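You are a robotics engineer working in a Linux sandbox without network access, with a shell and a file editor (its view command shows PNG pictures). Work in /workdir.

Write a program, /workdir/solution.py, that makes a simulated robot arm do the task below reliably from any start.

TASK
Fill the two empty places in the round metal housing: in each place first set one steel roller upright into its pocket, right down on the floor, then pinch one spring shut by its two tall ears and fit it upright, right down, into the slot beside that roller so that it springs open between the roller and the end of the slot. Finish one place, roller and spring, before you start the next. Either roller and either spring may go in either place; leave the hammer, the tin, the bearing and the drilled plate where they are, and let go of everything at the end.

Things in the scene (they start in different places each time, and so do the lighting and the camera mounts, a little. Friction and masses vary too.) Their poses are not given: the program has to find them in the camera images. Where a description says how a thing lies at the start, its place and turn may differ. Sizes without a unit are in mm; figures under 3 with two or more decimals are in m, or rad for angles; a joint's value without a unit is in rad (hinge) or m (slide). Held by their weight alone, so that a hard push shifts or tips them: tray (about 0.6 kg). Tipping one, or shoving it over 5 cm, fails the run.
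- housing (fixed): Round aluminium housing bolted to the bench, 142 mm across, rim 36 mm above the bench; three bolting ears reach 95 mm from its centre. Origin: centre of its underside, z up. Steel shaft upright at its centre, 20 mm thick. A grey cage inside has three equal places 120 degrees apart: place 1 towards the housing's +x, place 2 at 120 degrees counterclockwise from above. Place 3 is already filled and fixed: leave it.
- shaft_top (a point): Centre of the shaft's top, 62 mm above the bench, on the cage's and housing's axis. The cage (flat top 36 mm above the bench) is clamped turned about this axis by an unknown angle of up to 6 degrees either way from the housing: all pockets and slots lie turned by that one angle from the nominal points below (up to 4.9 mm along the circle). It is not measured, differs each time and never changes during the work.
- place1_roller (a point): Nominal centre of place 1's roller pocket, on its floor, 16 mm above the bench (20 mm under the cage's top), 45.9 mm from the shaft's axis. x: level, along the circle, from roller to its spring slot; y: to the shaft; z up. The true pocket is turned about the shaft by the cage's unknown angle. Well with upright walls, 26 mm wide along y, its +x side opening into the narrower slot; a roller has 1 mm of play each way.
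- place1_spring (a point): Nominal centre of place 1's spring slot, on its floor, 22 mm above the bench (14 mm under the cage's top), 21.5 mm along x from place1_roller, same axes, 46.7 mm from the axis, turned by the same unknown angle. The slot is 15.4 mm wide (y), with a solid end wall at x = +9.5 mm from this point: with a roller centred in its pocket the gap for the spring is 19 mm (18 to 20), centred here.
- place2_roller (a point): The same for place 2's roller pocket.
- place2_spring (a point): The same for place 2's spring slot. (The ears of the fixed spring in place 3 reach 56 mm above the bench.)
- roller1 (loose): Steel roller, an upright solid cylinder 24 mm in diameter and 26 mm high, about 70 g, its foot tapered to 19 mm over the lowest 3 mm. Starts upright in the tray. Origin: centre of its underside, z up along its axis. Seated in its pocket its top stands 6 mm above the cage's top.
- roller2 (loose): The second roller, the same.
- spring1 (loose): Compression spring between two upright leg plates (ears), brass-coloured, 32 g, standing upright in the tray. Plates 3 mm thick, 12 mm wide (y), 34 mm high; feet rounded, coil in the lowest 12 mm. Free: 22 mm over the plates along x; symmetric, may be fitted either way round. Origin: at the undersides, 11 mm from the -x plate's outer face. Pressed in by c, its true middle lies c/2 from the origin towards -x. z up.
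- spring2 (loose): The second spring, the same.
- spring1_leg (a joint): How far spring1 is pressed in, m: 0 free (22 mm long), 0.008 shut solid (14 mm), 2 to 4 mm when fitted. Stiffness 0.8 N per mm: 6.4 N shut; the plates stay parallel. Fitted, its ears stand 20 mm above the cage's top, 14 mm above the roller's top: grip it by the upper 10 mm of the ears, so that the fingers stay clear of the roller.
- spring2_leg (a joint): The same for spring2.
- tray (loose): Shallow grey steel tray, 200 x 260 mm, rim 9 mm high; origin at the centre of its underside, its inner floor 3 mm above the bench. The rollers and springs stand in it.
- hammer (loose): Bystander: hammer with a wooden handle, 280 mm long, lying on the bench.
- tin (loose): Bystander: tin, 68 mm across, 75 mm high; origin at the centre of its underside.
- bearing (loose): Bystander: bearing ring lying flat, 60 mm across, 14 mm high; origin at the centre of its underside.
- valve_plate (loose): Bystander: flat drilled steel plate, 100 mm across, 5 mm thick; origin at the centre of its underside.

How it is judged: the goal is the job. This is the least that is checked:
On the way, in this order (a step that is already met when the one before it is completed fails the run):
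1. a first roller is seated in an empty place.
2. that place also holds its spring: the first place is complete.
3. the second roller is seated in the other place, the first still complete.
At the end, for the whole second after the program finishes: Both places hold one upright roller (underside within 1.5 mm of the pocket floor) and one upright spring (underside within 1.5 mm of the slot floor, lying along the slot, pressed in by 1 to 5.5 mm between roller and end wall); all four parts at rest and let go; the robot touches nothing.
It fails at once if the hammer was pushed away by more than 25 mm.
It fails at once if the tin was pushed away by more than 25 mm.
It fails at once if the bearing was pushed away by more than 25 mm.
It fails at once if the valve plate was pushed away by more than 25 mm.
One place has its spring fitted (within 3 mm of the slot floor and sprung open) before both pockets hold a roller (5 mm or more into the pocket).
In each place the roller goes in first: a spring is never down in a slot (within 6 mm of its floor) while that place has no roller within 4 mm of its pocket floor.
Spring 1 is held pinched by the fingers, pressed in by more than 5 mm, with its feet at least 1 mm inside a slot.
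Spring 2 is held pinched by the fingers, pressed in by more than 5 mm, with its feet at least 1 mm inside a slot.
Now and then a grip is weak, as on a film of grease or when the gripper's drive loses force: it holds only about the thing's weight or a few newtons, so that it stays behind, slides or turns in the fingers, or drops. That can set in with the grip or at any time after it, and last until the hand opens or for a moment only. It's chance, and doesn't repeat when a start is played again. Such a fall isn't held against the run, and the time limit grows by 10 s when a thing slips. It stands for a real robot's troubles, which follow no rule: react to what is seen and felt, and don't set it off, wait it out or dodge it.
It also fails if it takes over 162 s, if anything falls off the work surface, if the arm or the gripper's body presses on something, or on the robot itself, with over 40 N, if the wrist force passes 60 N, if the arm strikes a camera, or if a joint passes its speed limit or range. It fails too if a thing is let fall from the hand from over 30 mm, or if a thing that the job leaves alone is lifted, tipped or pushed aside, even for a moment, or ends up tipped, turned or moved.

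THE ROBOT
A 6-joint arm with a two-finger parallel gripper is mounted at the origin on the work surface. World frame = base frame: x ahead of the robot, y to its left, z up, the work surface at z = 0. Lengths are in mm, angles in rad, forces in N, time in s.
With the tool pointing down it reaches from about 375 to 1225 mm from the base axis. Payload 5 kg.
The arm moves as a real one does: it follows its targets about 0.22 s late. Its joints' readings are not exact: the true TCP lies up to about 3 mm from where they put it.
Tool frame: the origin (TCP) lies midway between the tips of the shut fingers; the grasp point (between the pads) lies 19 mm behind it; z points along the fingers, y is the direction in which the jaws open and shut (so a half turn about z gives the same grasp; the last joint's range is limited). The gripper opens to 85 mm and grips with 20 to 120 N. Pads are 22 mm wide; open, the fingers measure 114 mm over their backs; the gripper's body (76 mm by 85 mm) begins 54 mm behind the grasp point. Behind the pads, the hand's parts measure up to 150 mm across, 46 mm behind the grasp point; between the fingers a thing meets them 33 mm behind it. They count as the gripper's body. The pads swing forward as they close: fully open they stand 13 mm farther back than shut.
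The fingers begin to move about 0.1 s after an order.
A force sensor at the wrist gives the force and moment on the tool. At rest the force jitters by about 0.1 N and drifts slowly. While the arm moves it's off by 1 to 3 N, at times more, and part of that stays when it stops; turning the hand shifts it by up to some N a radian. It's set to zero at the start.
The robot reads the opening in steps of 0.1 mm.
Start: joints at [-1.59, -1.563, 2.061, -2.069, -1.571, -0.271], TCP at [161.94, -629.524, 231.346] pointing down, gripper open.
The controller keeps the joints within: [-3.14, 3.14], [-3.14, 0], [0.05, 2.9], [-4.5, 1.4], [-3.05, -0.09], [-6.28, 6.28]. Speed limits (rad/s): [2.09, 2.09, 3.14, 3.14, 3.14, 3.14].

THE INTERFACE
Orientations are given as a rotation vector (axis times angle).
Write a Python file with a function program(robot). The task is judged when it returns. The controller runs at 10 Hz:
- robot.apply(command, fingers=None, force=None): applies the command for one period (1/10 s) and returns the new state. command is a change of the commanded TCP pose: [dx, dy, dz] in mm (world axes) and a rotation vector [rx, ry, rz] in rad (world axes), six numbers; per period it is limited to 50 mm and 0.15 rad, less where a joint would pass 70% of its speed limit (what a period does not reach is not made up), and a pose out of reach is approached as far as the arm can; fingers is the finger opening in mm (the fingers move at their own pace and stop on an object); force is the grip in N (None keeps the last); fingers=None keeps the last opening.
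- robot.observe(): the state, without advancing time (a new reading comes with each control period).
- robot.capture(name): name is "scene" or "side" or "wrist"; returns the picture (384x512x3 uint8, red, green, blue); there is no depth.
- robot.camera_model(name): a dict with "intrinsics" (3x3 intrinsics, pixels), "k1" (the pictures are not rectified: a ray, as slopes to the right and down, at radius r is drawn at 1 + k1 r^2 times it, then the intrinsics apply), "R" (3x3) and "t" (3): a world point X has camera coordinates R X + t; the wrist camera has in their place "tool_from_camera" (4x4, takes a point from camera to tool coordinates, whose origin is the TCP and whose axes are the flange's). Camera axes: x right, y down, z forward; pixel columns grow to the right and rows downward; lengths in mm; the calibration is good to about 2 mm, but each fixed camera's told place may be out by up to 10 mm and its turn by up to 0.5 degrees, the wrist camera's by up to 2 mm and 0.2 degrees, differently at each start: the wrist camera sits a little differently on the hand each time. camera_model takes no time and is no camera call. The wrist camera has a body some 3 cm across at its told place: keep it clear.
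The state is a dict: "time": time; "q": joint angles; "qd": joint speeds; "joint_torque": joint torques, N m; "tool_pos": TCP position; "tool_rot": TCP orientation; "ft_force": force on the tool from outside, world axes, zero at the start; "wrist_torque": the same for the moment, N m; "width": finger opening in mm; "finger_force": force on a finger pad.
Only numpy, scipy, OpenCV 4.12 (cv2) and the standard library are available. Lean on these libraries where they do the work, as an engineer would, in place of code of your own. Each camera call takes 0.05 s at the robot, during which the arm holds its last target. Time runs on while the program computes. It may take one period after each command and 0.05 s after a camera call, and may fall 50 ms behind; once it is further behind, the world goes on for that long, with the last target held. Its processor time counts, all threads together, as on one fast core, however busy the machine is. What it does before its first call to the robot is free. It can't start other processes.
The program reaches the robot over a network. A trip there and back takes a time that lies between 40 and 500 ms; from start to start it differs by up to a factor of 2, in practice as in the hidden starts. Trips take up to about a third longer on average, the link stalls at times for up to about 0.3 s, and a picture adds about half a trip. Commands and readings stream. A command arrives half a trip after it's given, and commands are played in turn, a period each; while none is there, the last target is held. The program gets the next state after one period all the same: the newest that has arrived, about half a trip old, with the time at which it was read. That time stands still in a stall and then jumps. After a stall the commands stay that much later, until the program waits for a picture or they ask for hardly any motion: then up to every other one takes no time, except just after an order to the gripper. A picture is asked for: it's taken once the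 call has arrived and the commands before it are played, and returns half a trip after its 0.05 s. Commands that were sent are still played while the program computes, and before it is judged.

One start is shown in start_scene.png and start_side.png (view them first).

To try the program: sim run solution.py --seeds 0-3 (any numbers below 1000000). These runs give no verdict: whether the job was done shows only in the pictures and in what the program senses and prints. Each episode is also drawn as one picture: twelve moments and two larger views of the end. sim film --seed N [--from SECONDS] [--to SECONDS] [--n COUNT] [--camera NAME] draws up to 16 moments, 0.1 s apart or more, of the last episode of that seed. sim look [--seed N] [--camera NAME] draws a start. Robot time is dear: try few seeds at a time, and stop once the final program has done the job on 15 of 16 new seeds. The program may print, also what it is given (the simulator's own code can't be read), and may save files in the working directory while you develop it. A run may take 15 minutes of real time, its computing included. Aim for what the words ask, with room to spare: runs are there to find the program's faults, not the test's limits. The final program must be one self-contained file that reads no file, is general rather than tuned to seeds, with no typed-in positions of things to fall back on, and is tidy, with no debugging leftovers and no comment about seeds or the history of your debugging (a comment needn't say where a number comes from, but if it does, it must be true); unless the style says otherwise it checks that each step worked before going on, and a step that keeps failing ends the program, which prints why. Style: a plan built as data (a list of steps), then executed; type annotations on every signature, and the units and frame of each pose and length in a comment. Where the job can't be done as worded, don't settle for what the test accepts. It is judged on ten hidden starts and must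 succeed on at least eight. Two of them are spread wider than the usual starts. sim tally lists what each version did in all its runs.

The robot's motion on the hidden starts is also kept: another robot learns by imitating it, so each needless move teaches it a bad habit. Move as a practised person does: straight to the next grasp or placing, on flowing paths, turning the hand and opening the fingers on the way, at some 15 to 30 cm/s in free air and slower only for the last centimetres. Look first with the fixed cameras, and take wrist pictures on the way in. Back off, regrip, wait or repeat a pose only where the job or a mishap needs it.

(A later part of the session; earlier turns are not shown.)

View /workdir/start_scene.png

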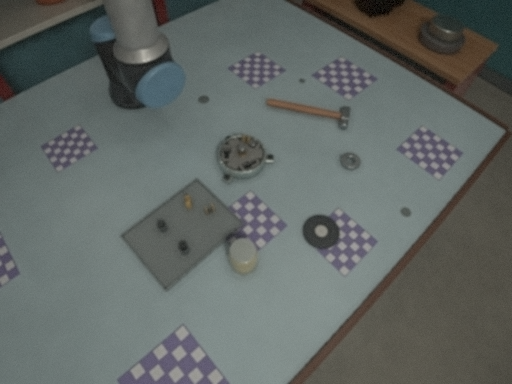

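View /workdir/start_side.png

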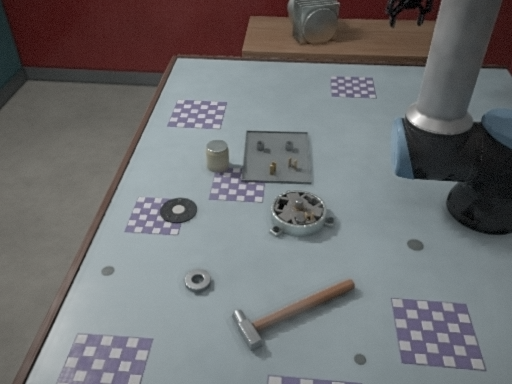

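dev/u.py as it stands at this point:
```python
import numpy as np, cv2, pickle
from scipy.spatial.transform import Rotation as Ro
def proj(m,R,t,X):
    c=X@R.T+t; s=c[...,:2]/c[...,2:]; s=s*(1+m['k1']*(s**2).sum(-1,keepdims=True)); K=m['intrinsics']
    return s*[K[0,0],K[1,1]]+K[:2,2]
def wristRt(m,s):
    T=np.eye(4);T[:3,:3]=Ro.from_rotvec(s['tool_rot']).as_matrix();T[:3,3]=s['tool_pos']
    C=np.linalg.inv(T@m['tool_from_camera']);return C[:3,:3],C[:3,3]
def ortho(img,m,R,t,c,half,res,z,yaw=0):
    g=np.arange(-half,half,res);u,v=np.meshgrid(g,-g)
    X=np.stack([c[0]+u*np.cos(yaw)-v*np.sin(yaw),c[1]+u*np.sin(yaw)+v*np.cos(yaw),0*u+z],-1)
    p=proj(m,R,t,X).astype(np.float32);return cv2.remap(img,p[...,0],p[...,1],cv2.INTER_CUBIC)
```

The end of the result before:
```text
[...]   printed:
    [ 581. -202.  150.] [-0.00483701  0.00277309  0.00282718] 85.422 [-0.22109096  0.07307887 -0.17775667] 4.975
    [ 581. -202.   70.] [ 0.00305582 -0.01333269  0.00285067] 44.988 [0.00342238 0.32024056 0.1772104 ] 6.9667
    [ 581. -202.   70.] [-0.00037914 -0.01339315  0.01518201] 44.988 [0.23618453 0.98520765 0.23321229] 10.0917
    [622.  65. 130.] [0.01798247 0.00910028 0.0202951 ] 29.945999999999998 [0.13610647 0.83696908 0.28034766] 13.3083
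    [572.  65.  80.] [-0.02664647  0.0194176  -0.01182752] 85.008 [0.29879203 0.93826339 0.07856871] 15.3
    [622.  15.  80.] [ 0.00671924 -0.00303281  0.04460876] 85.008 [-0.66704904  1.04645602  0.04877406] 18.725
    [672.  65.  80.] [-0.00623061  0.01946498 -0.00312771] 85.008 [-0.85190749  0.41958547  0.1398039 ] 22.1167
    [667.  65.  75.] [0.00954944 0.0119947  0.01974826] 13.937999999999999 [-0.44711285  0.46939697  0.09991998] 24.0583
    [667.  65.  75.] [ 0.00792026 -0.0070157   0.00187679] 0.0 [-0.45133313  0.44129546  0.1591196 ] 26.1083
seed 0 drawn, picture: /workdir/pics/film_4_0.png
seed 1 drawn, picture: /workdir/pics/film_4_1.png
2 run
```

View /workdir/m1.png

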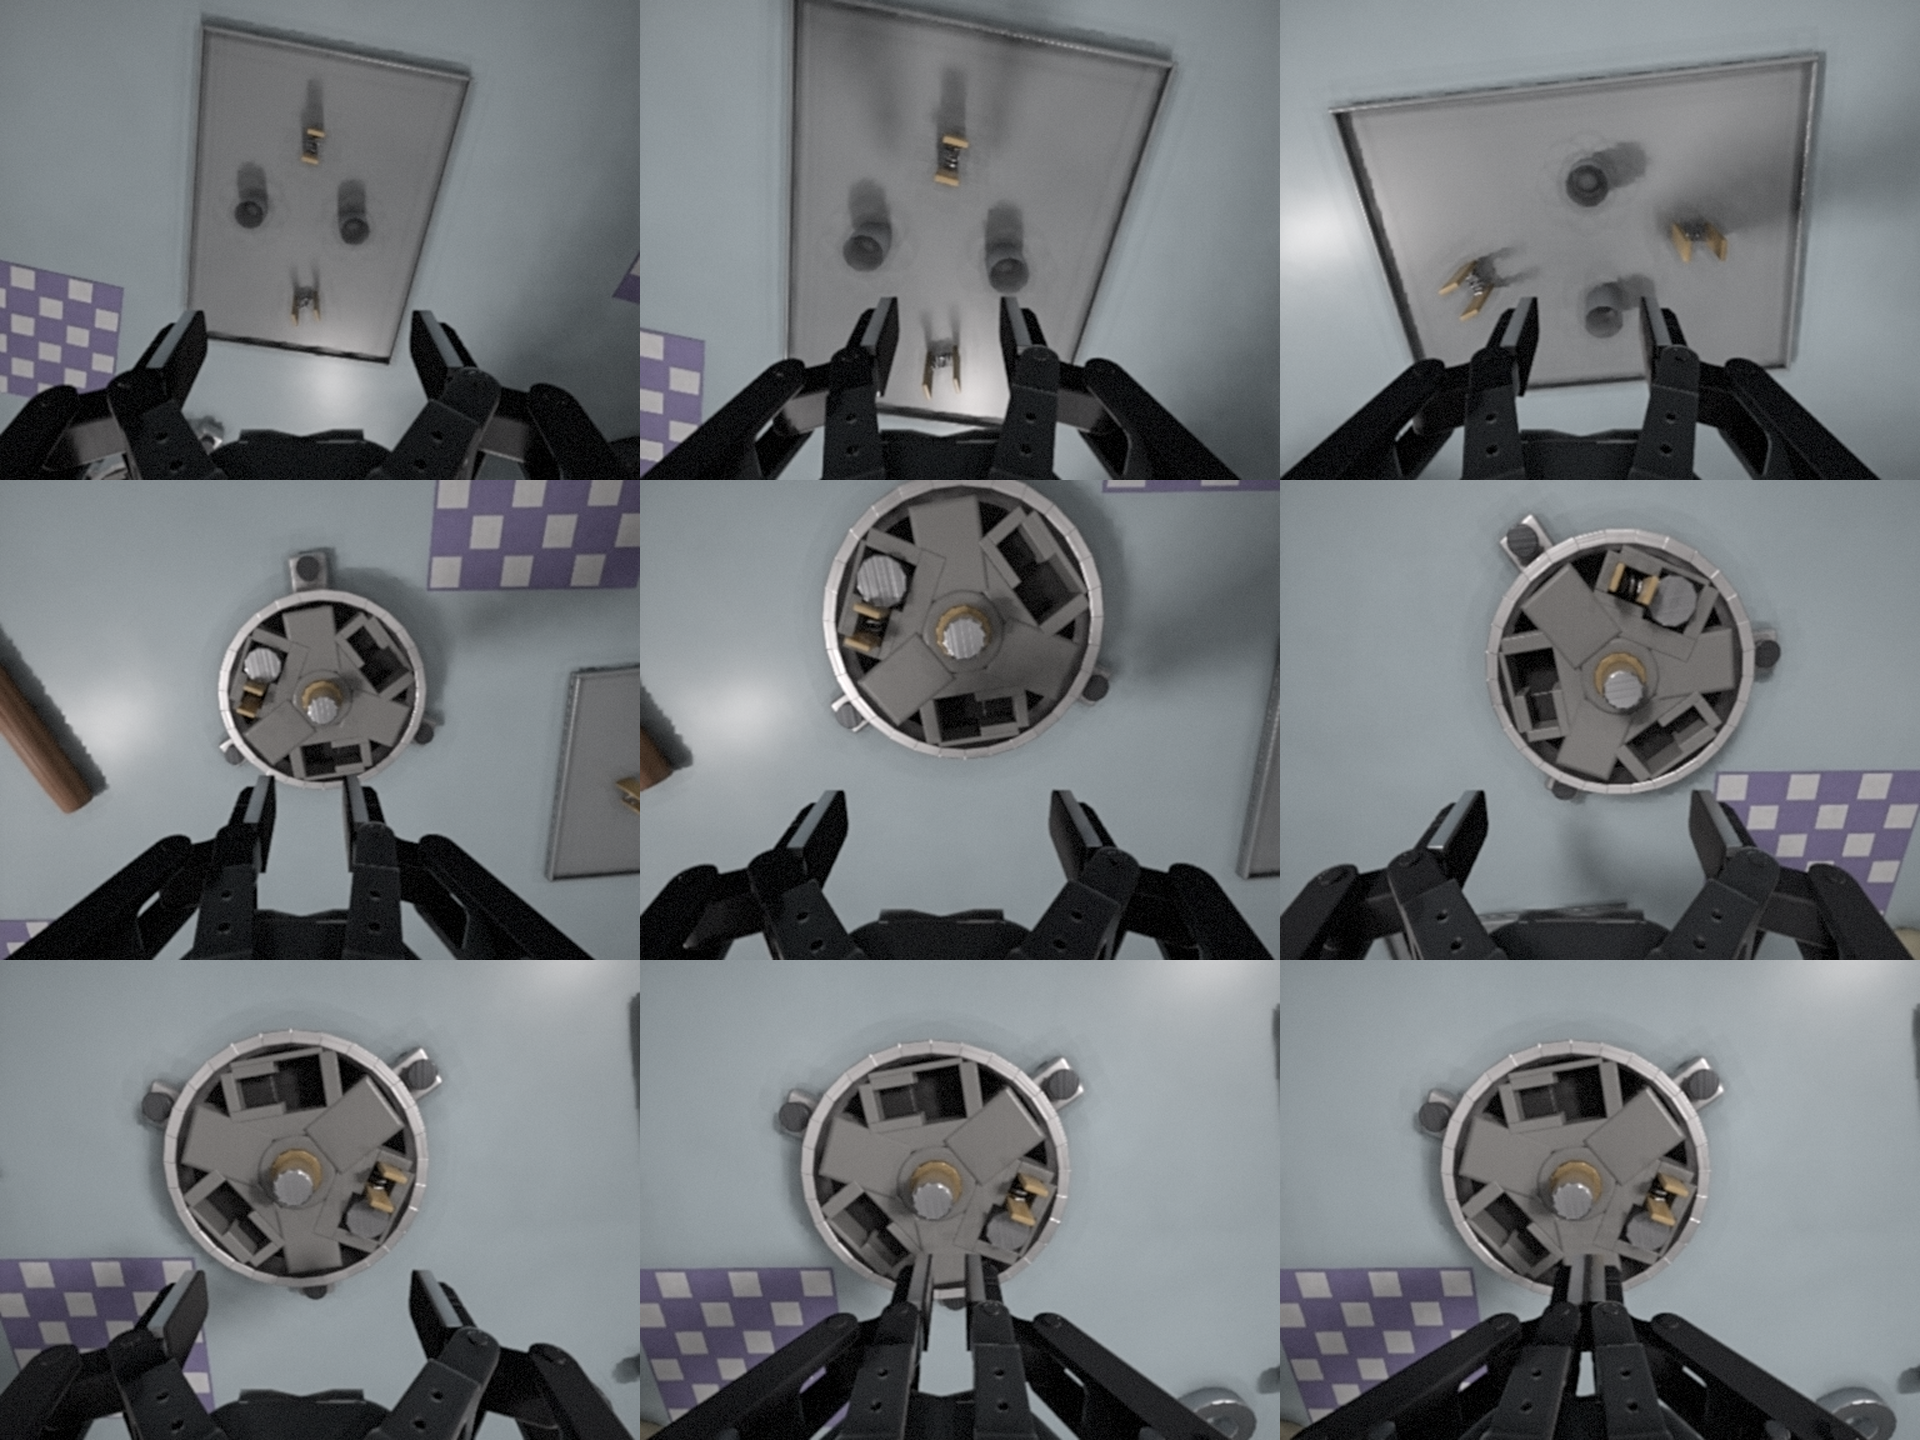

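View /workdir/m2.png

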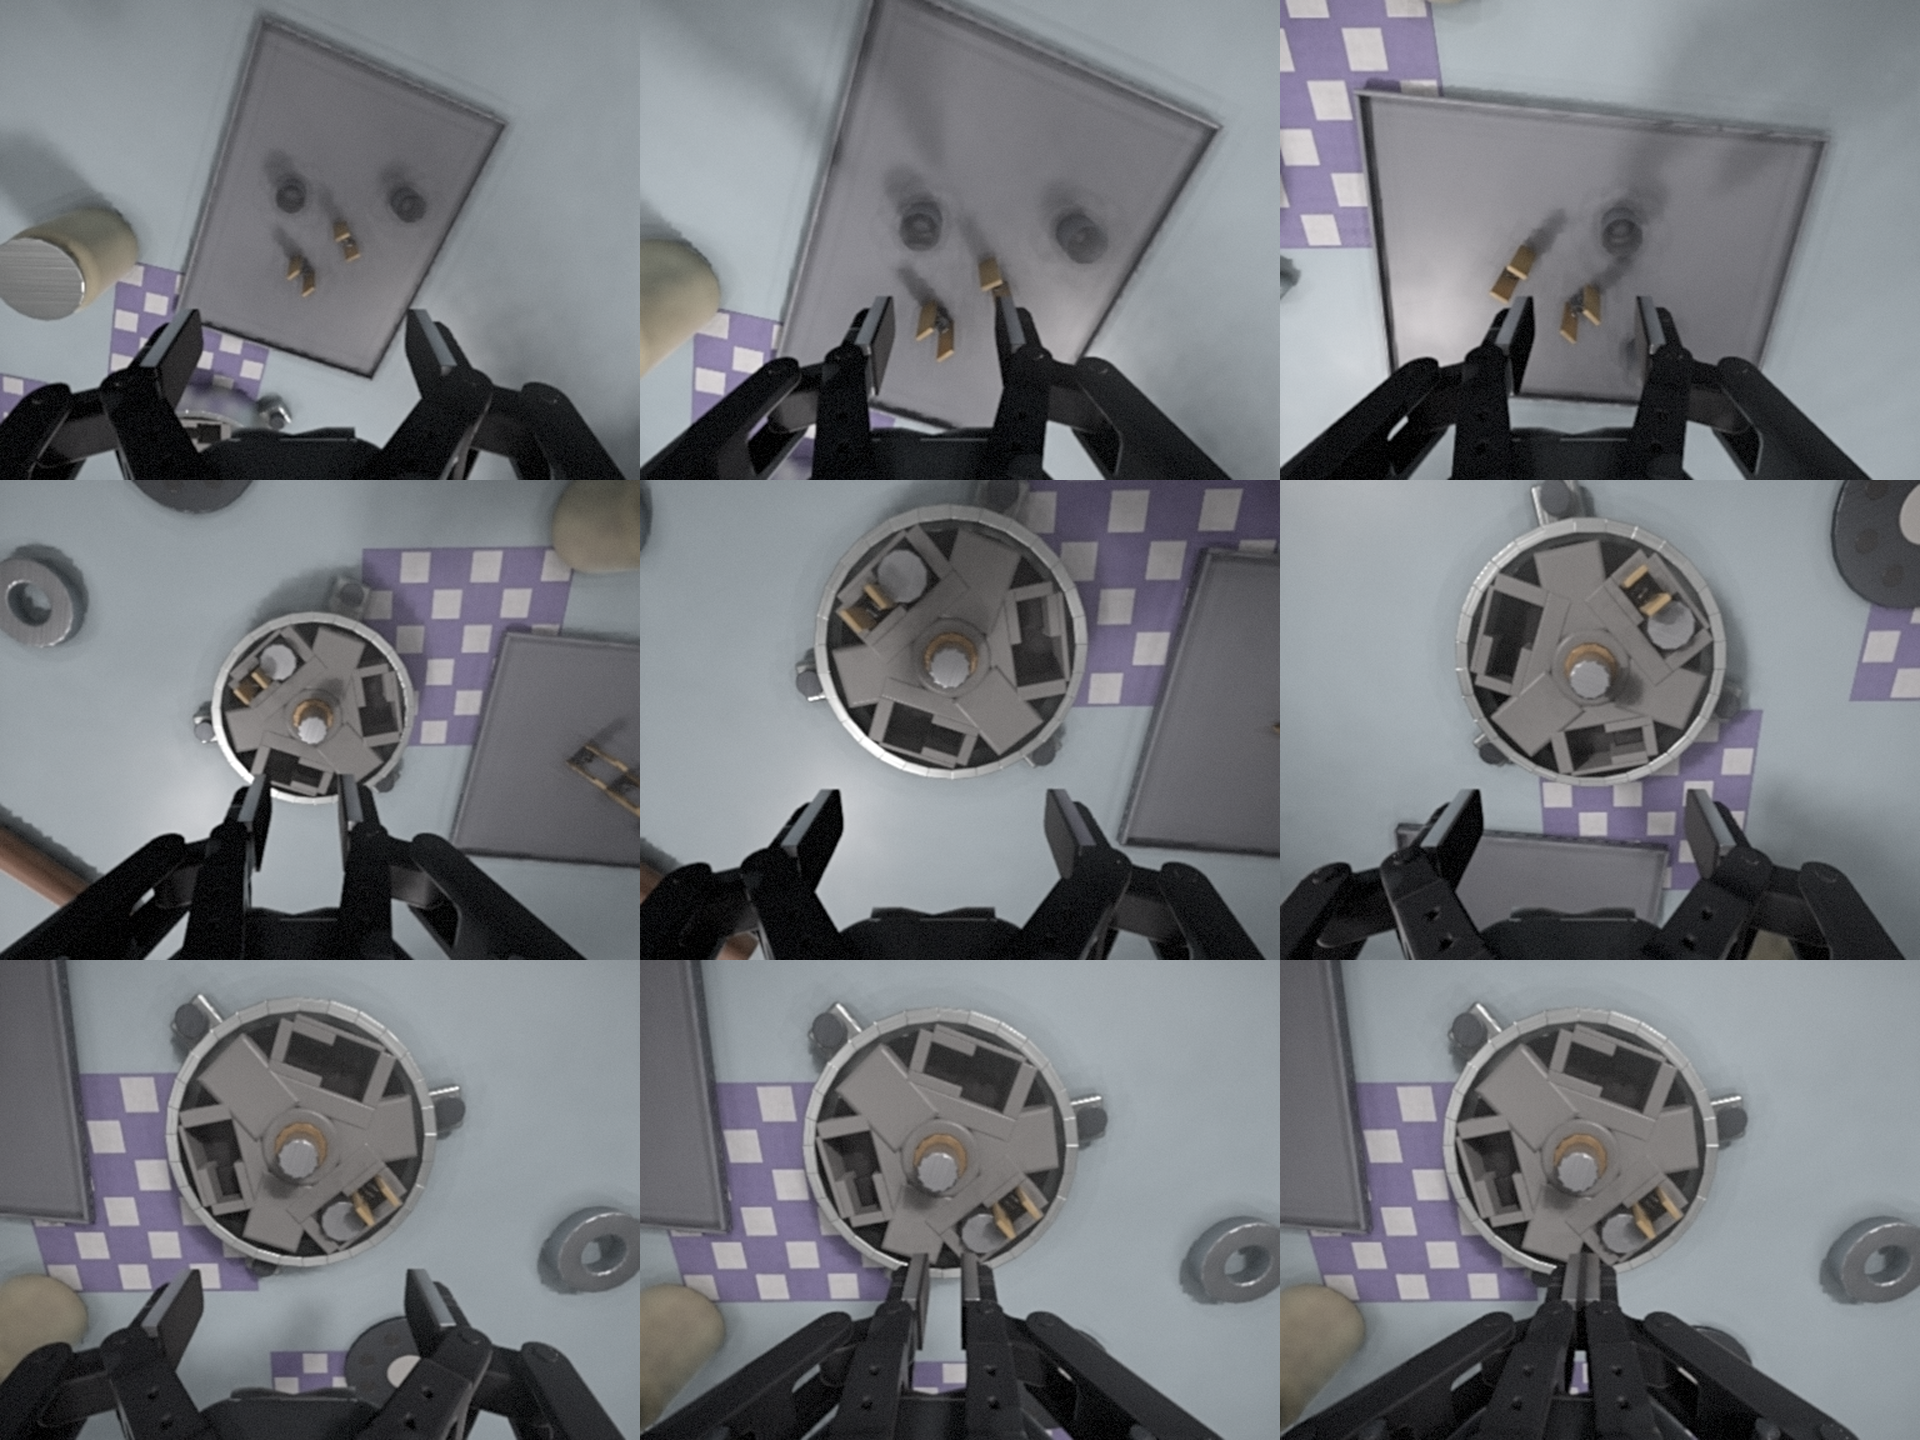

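```bash
cd /workdir; python3 -c "
import sys;sys.path.insert(0,'dev')
from u import *
rows=[]
for k in (0,1):
    d=pickle.load(open(f'data/ex{k}.pkl','rb'));m=d['m'];H=[(500,110),(622,65)][k]
    rows.append(np.hstack([ortho(im,m,*wristRt(m,s),H,96,.3,36) for im,s in d['shots'][4:7]]))
cv2.imwrite('m1.png',np.vstack(rows)[...,::-1])
a=[]
for k in (0,1):
    d=pickle.load(open(f'data/ex{k}.pkl','rb'))
    a.append(np.hstack([cv2.resize(d['shots'][i][0][100:340,130:370],None,fx=4,fy=4,interpolation=cv2.INTER_CUBIC) for i in (1,2)]))
cv2.imwrite('m2.png',np.clip(np.vstack(a)[...,::-1]*1.5,0,255).astype(np.uint8))
"
```

View /workdir/m1.png

View /workdir/m2.png

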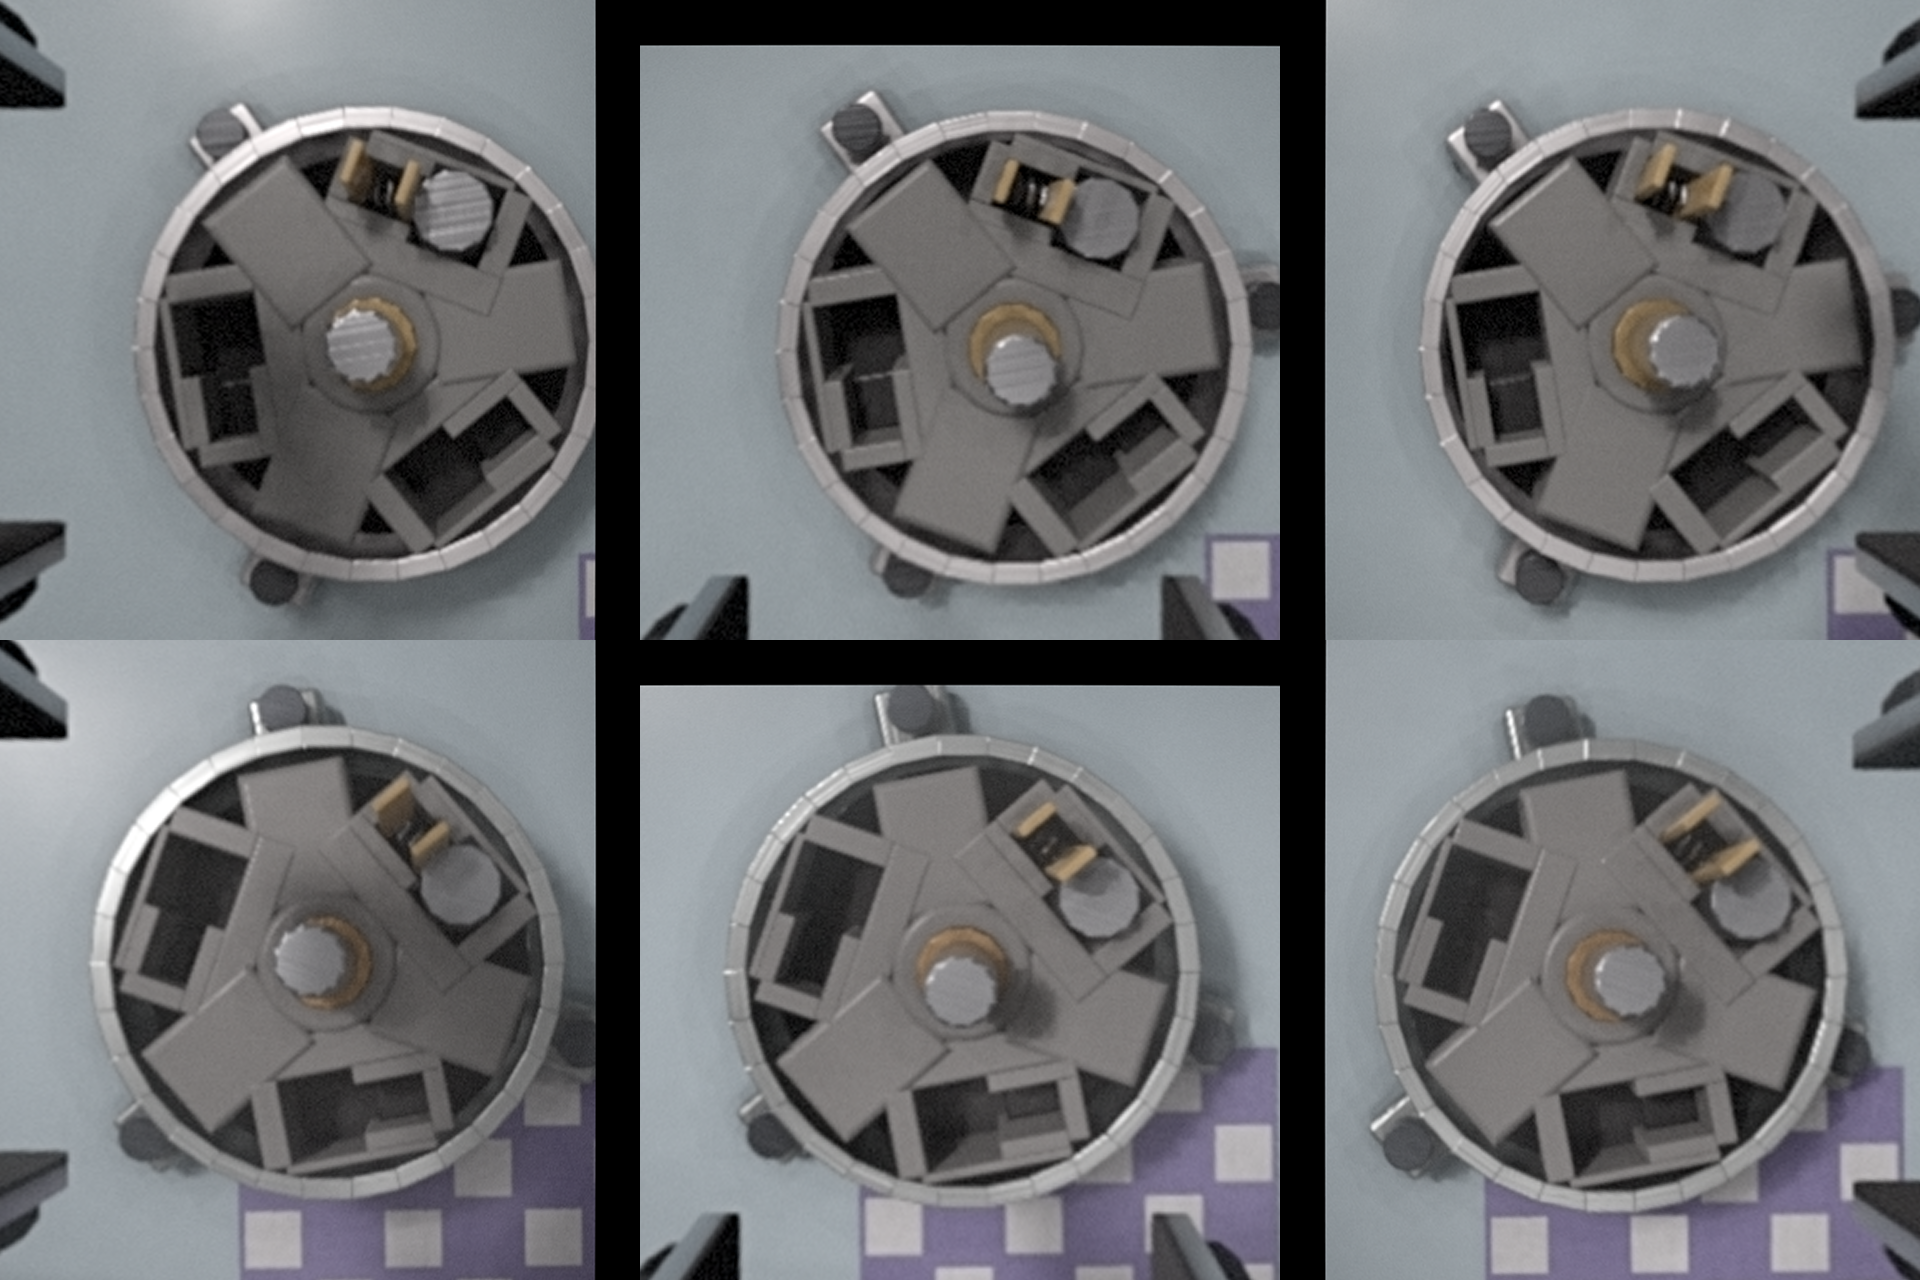

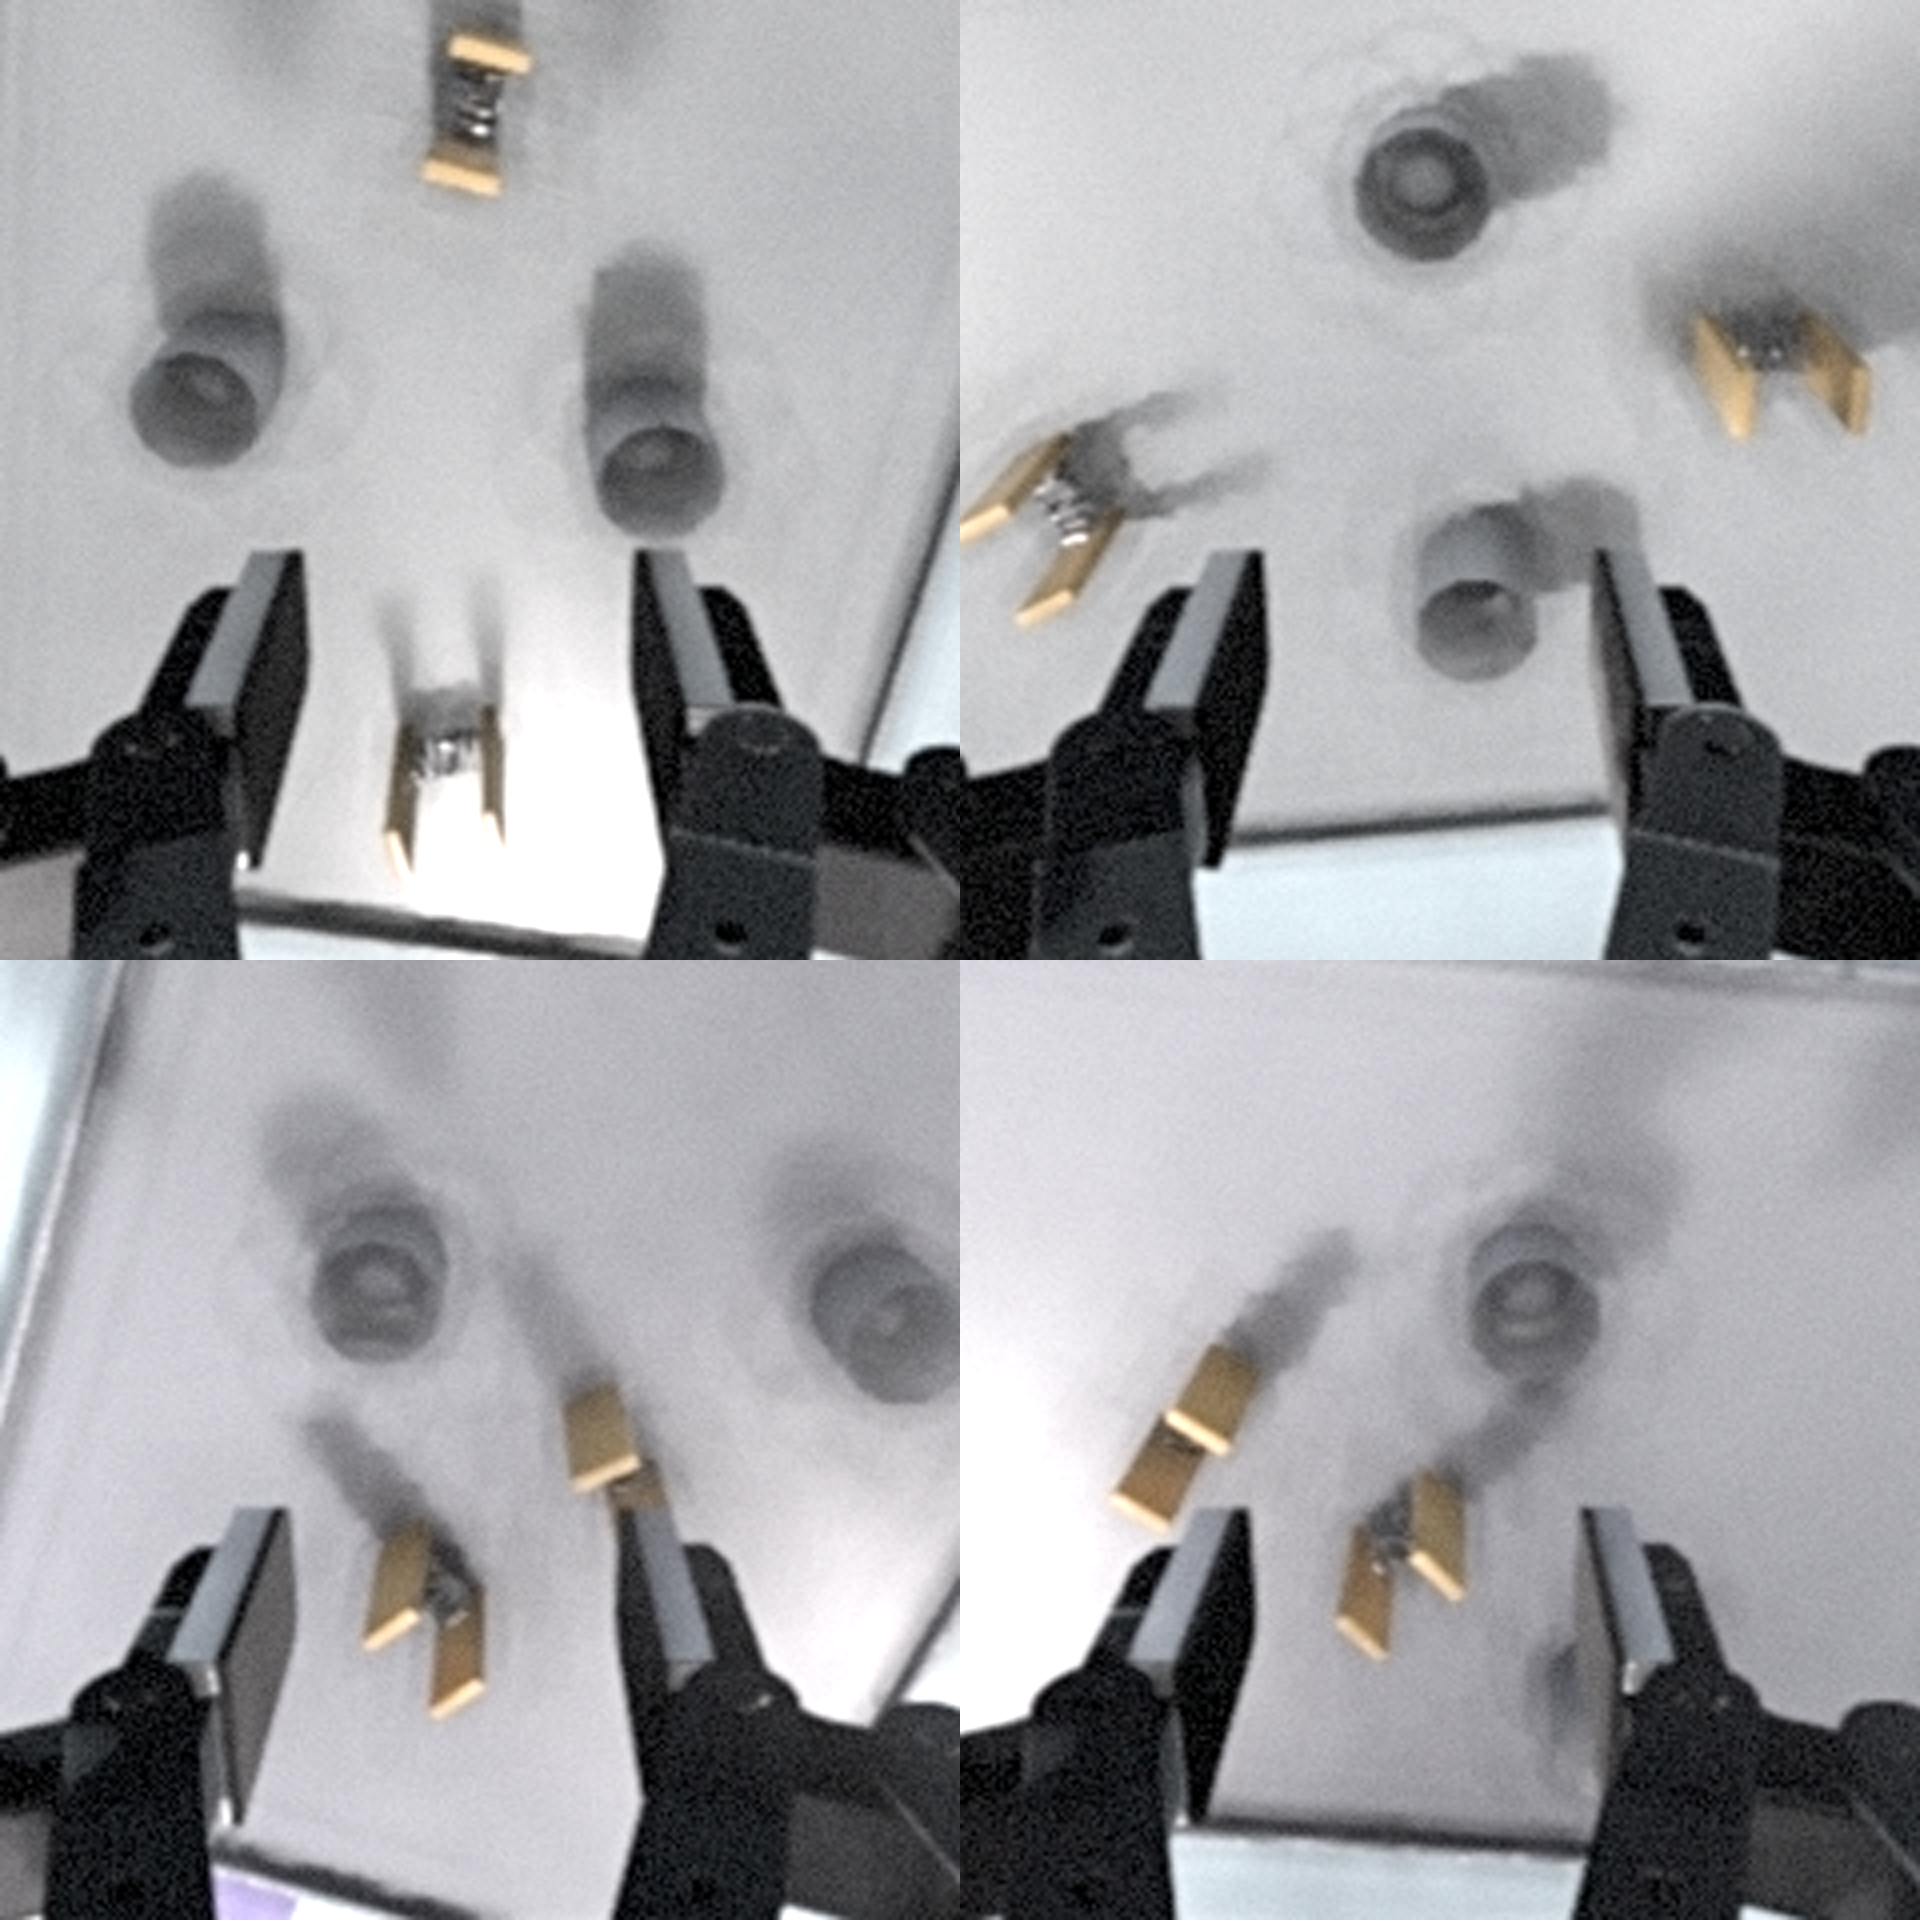

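```bash
cd /workdir; cat > dev/a1.py <<'E'
import sys;sys.path.insert(0,'dev')
from u import *
from scipy.optimize import minimize
from scipy.ndimage import map_coordinates
# rough outline, cage frame
def seg(a,b,n):
    a=np.array(a,float);b=np.array(b,float);u=np.linspace(.12,.88,n)[:,None];d=(b-a)/np.linalg.norm(b-a)
    return a+(b-a)*u,np.tile([d[1],-d[0]],(n,1))
poly=[(32,-22),(58,-22),(58,4),(52.7,4),(52.7,22),(37.3,22),(37.3,4),(32,4)]
P=[];N=[]
for k in range(3):
    r=Ro.from_euler('z',k*2*np.pi/3).as_matrix()[:2,:2]
    for a,b in zip(poly,poly[1:]+poly[:1]):
        p,n=seg(a,b,int(np.hypot(a[0]-b[0],a[1]-b[1]))//2);P.append(p@r.T);N.append(n@r.T)
t=np.linspace(0,2*np.pi,100);c=np.c_[np.cos(t),np.sin(t)];P.append(c*65);N.append(c)
P=np.vstack(P);N=np.vstack(N)
out=[]
for k in (0,1):
    d=pickle.load(open(f'data/ex{k}.pkl','rb'));m=d['m'];H=[(515,103),(622,62)][k]
    for im,s in d['shots'][3:8]:
        R,t=wristRt(m,s);g0=np.log(im.mean(2)+10).astype(np.float32)
        def f(x,g,e):
            r=Ro.from_euler('z',x[3]/50).as_matrix()[:2,:2];v=0
            for sg in (1,-1):
                X=np.c_[(P+sg*e*N)@r.T+x[:2],np.full(len(P),x[2])];p=proj(m,R,t,X);v=v+sg*map_coordinates(g,p[:,::-1].T,order=1)
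            return -np.tanh(v*3).mean()
        g=cv2.GaussianBlur(g0,(0,0),2)
        a0=np.radians([185,160][k]);r=min((minimize(f,[*H,36,(a0+da)*50],args=(g,2),method='Powell') for da in(-.1,0,.1)),key=lambda r:r.fun)
        r=minimize(f,r.x,args=(cv2.GaussianBlur(g0,(0,0),.7),.6),method='Nelder-Mead');x=r.x;print(k,x[:3].round(2),np.degrees(x[3]/50).round(2),r.fun)
        # ortho at fitted height
        out.append(ortho(im,m,R,t,x[:2],80,.125,x[2],x[3]/50).astype(float))
o=np.mean(out,0);c=(640,640)
o3=np.mean([cv2.warpAffine(o,cv2.getRotationMatrix2D(c,a,1),o.shape[:2]) for a in (0,-120)],0)
o3=np.clip(o3*1.5,0,255).astype(np.uint8)
for v in range(-80,80,10):
    for w in range(-80,80,10): cv2.drawMarker(o3,(640+8*v,640-8*w),(255,0,0),0,5)
cv2.imwrite('m1.png',o3[...,::-1])
d=pickle.load(open('data/ex0.pkl','rb'))
for P,y,s in d['log'][:50]: print(round(s['time'],2),P.round(1),(s['tool_pos']-P).round(2),s['width'],s['ft_force'].round(1))
E
python3 dev/a1.py
```

View /workdir/m1.png

```text
0 [515.08 103.14  35.23] 189.24 -0.7909337282180786
0 [515.24 103.15  36.09] 189.38 -0.8484085202217102
0 [516.08 102.02  35.92] 189.13 -0.7893201112747192
0 [516.7  103.    36.06] 189.38 -0.7625474333763123
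0 [516.72 102.93  36.12] 189.34 -0.7225217223167419
1 [623.7   64.28  34.92] 160.73 -0.7069546580314636
1 [623.94  64.36  35.69] 160.82 -0.8068200945854187
1 [622.64  61.76  35.77] 160.67 -0.7504121661186218
1 [624.97  60.5   35.67] 160.75 -0.7262241244316101
1 [624.87  60.46  35.76] 160.76 -0.7002532482147217
0.0 [ 162.9 -628.1  231. ] [-0.96 -1.39  0.28] 85.422 [0. 0. 0.]
0.0 [ 165.7 -624.1  230.2] [-3.74 -5.42  1.11] 85.422 [0. 0. 0.]
0.06 [ 170.2 -617.6  228.9] [ -8.21 -11.94   2.46] 85.422 [0. 0. 0.]
0.19 [ 176.2 -608.9  227.1] [-14.26 -20.65   4.22] 85.422 [0. 0. 0.]
0.27 [ 183.6 -598.1  224.9] [-21.7  -31.48   6.45] 85.422 [-0.  -0.1 -0. ]
0.37 [ 192.4 -585.4  222.3] [-30.34 -44.02   9.  ] 85.422 [-0.2 -0.1  0. ]
0.46 [ 202.3 -571.1  219.4] [-39.7  -57.56  11.75] 85.422 [-0.5 -0.5  0. ]
0.55 [ 213.2 -555.3  216.2] [-49.12 -71.21  14.55] 85.422 [-0.5 -0.3 -0.4]
0.67 [ 225.  -538.2  212.7] [-57.28 -83.09  16.99] 85.422 [-0.6 -0.2  0.2]
0.78 [ 237.5 -520.   209. ] [-64.22 -93.2   19.03] 85.422 [-1.1 -0.1  0.2]
0.87 [ 250.6 -501.   205.1] [ -72.08 -104.62   21.37] 85.422 [-0.6 -0.8 -0.3]
0.99 [ 264.2 -481.3  201.1] [ -75.92 -110.37   22.59] 85.422 [-0.2  0.  -0.4]
1.09 [ 278.2 -461.1  197. ] [ -80.63 -117.36   24.04] 85.422 [-0.5 -0.3 -0. ]
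1.16 [ 292.4 -440.6  192.8] [ -88.03 -128.16   26.25] 85.422 [-0.2 -0.2  0.1]
1.23 [ 306.6 -420.   188.6] [ -94.09 -137.05   28.07] 85.422 [-0.4 -0.1 -0.3]
1.4 [ 320.7 -399.4  184.4] [ -88.41 -129.03   26.43] 85.422 [-0.3  0.9 -0.4]
1.48 [ 334.7 -379.2  180.3] [ -91.7  -133.92   27.44] 85.422 [-0.1  0.1  0.2]
1.59 [ 348.3 -359.5  176.2] [ -90.88 -132.89   27.24] 85.422 [-0.6  0.6  0.3]
1.67 [ 361.4 -340.5  172.3] [ -93.76 -137.1    28.03] 85.422 [ 0.  -0.4  0. ]
1.75 [ 374.  -322.3  168.6] [ -94.67 -138.5    28.3 ] 85.422 [-0.4  0.6 -0.5]
1.88 [ 385.8 -305.2  165.2] [ -88.83 -130.15   26.6 ] 85.422 [ 0.1 -0.1 -0.1]
1.95 [ 396.7 -289.4  161.9] [ -89.09 -130.61   26.7 ] 85.422 [ 0.8  0.1 -0.6]
2.09 [ 406.5 -275.1  159. ] [ -79.12 -116.17   23.71] 85.422 [-0.1  0.2 -0.3]
2.15 [ 415.3 -262.5  156.4] [ -79.83 -117.19   23.92] 85.422 [-0.7  0.6 -0.4]
2.25 [ 422.7 -251.7  154.2] [ -73.8  -108.42   22.09] 85.422 [ 0.1 -0.   0.6]
2.38 [ 428.8 -242.9  152.4] [-63.71 -93.68  19.08] 85.422 [-0.9 -0.  -0.1]
2.49 [ 433.3 -236.4  151.1] [-54.05 -79.52  16.15] 85.422 [-0.8  0.1 -0.7]
2.6 [ 436.  -232.4  150.3] [-44.68 -65.8   13.39] 85.422 [-0.3 -0.4 -0.4]
2.65 [ 437. -231.  150.] [-40.74 -59.88  12.15] 85.422 [ 0.5  0.8 -0.3]
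2.77 [ 437. -231.  150.] [-30.68 -45.08   9.16] 85.422 [ 0.1  0.5 -0.9]
2.89 [ 437. -231.  150.] [-21.68 -31.91   6.45] 85.422 [-0.1 -0.4  0.2]
2.98 [ 437. -231.  150.] [-15.81 -23.37   4.76] 85.422 [ 0.2  0.3 -0.2]
3.09 [ 437. -231.  150.] [ -8.99 -13.33   2.71] 85.422 [-0.   1.1 -0. ]
3.14 [ 437. -231.  150.] [-6.7  -9.89  1.98] 85.422 [-0.1 -0.1 -0.2]
3.29 [ 437. -231.  150.] [-2.09 -3.14  0.64] 85.422 [-0.   0.3 -0.3]
3.35 [ 437. -231.  150.] [-1.21 -1.82  0.36] 85.422 [-0.2 -0.1 -0. ]
3.47 [ 437. -231.  150.] [-0.39 -0.59  0.11] 85.422 [-0.6  0.3 -0.1]
4.38 [ 437.  -231.   137.5] [ 1.00e-02 -1.00e-02  1.25e+01] 85.422 [-0.4  0.1 -0.2]
4.42 [ 437. -231.  110.] [ 1.e-02 -0.e+00  4.e+01] 85.422 [-0.5  0.1 -0.2]
4.58 [ 437.  -231.    82.5] [0.00e+00 1.00e-02 6.75e+01] 85.422 [-0.5  0.1 -0.3]
4.67 [ 437. -231.   70.] [ 2.e-02 -2.e-02  8.e+01] 85.422 [-0.5  0.2 -0.3]
4.74 [ 437. -231.   70.] [ 2.e-02 -1.e-02  8.e+01] 85.422 [-0.5  0.1 -0.2]
4.86 [ 437. -231.   70.] [ 0.18 -0.2  77.97] 78.79799999999999 [-0.  -0.4  0.6]
4.97 [ 437. -231.   70.] [ 0.35 -0.4  69.29] 63.89399999999999 [-0.1  0.   1.9]
5.08 [ 437. -231.   70.] [ 0.35 -0.39 51.76] 46.644 [-0.3  0.3 -0.2]
5.15 [ 437. -231.   70.] [ 0.53 -0.59 40.12] 44.988 [-1.5 -0.4 -0.1]
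5.27 [ 437. -231.   70.] [ 0.34 -0.41 18.74] 44.988 [ 0.4 -0.7 -1.2]
5.36 [ 437. -231.   70.] [ 0.06 -0.1   8.12] 44.988 [-0.2  0.2 -0.7]
5.47 [ 437. -231.   70.] [-0.06  0.03  2.8 ] 44.988 [-0.4  0.1 -0.3]
6.33 [ 437. -231.   70.] [-0.   -0.02  0.02] 44.988 [-0.1  0.  -0.1]
```

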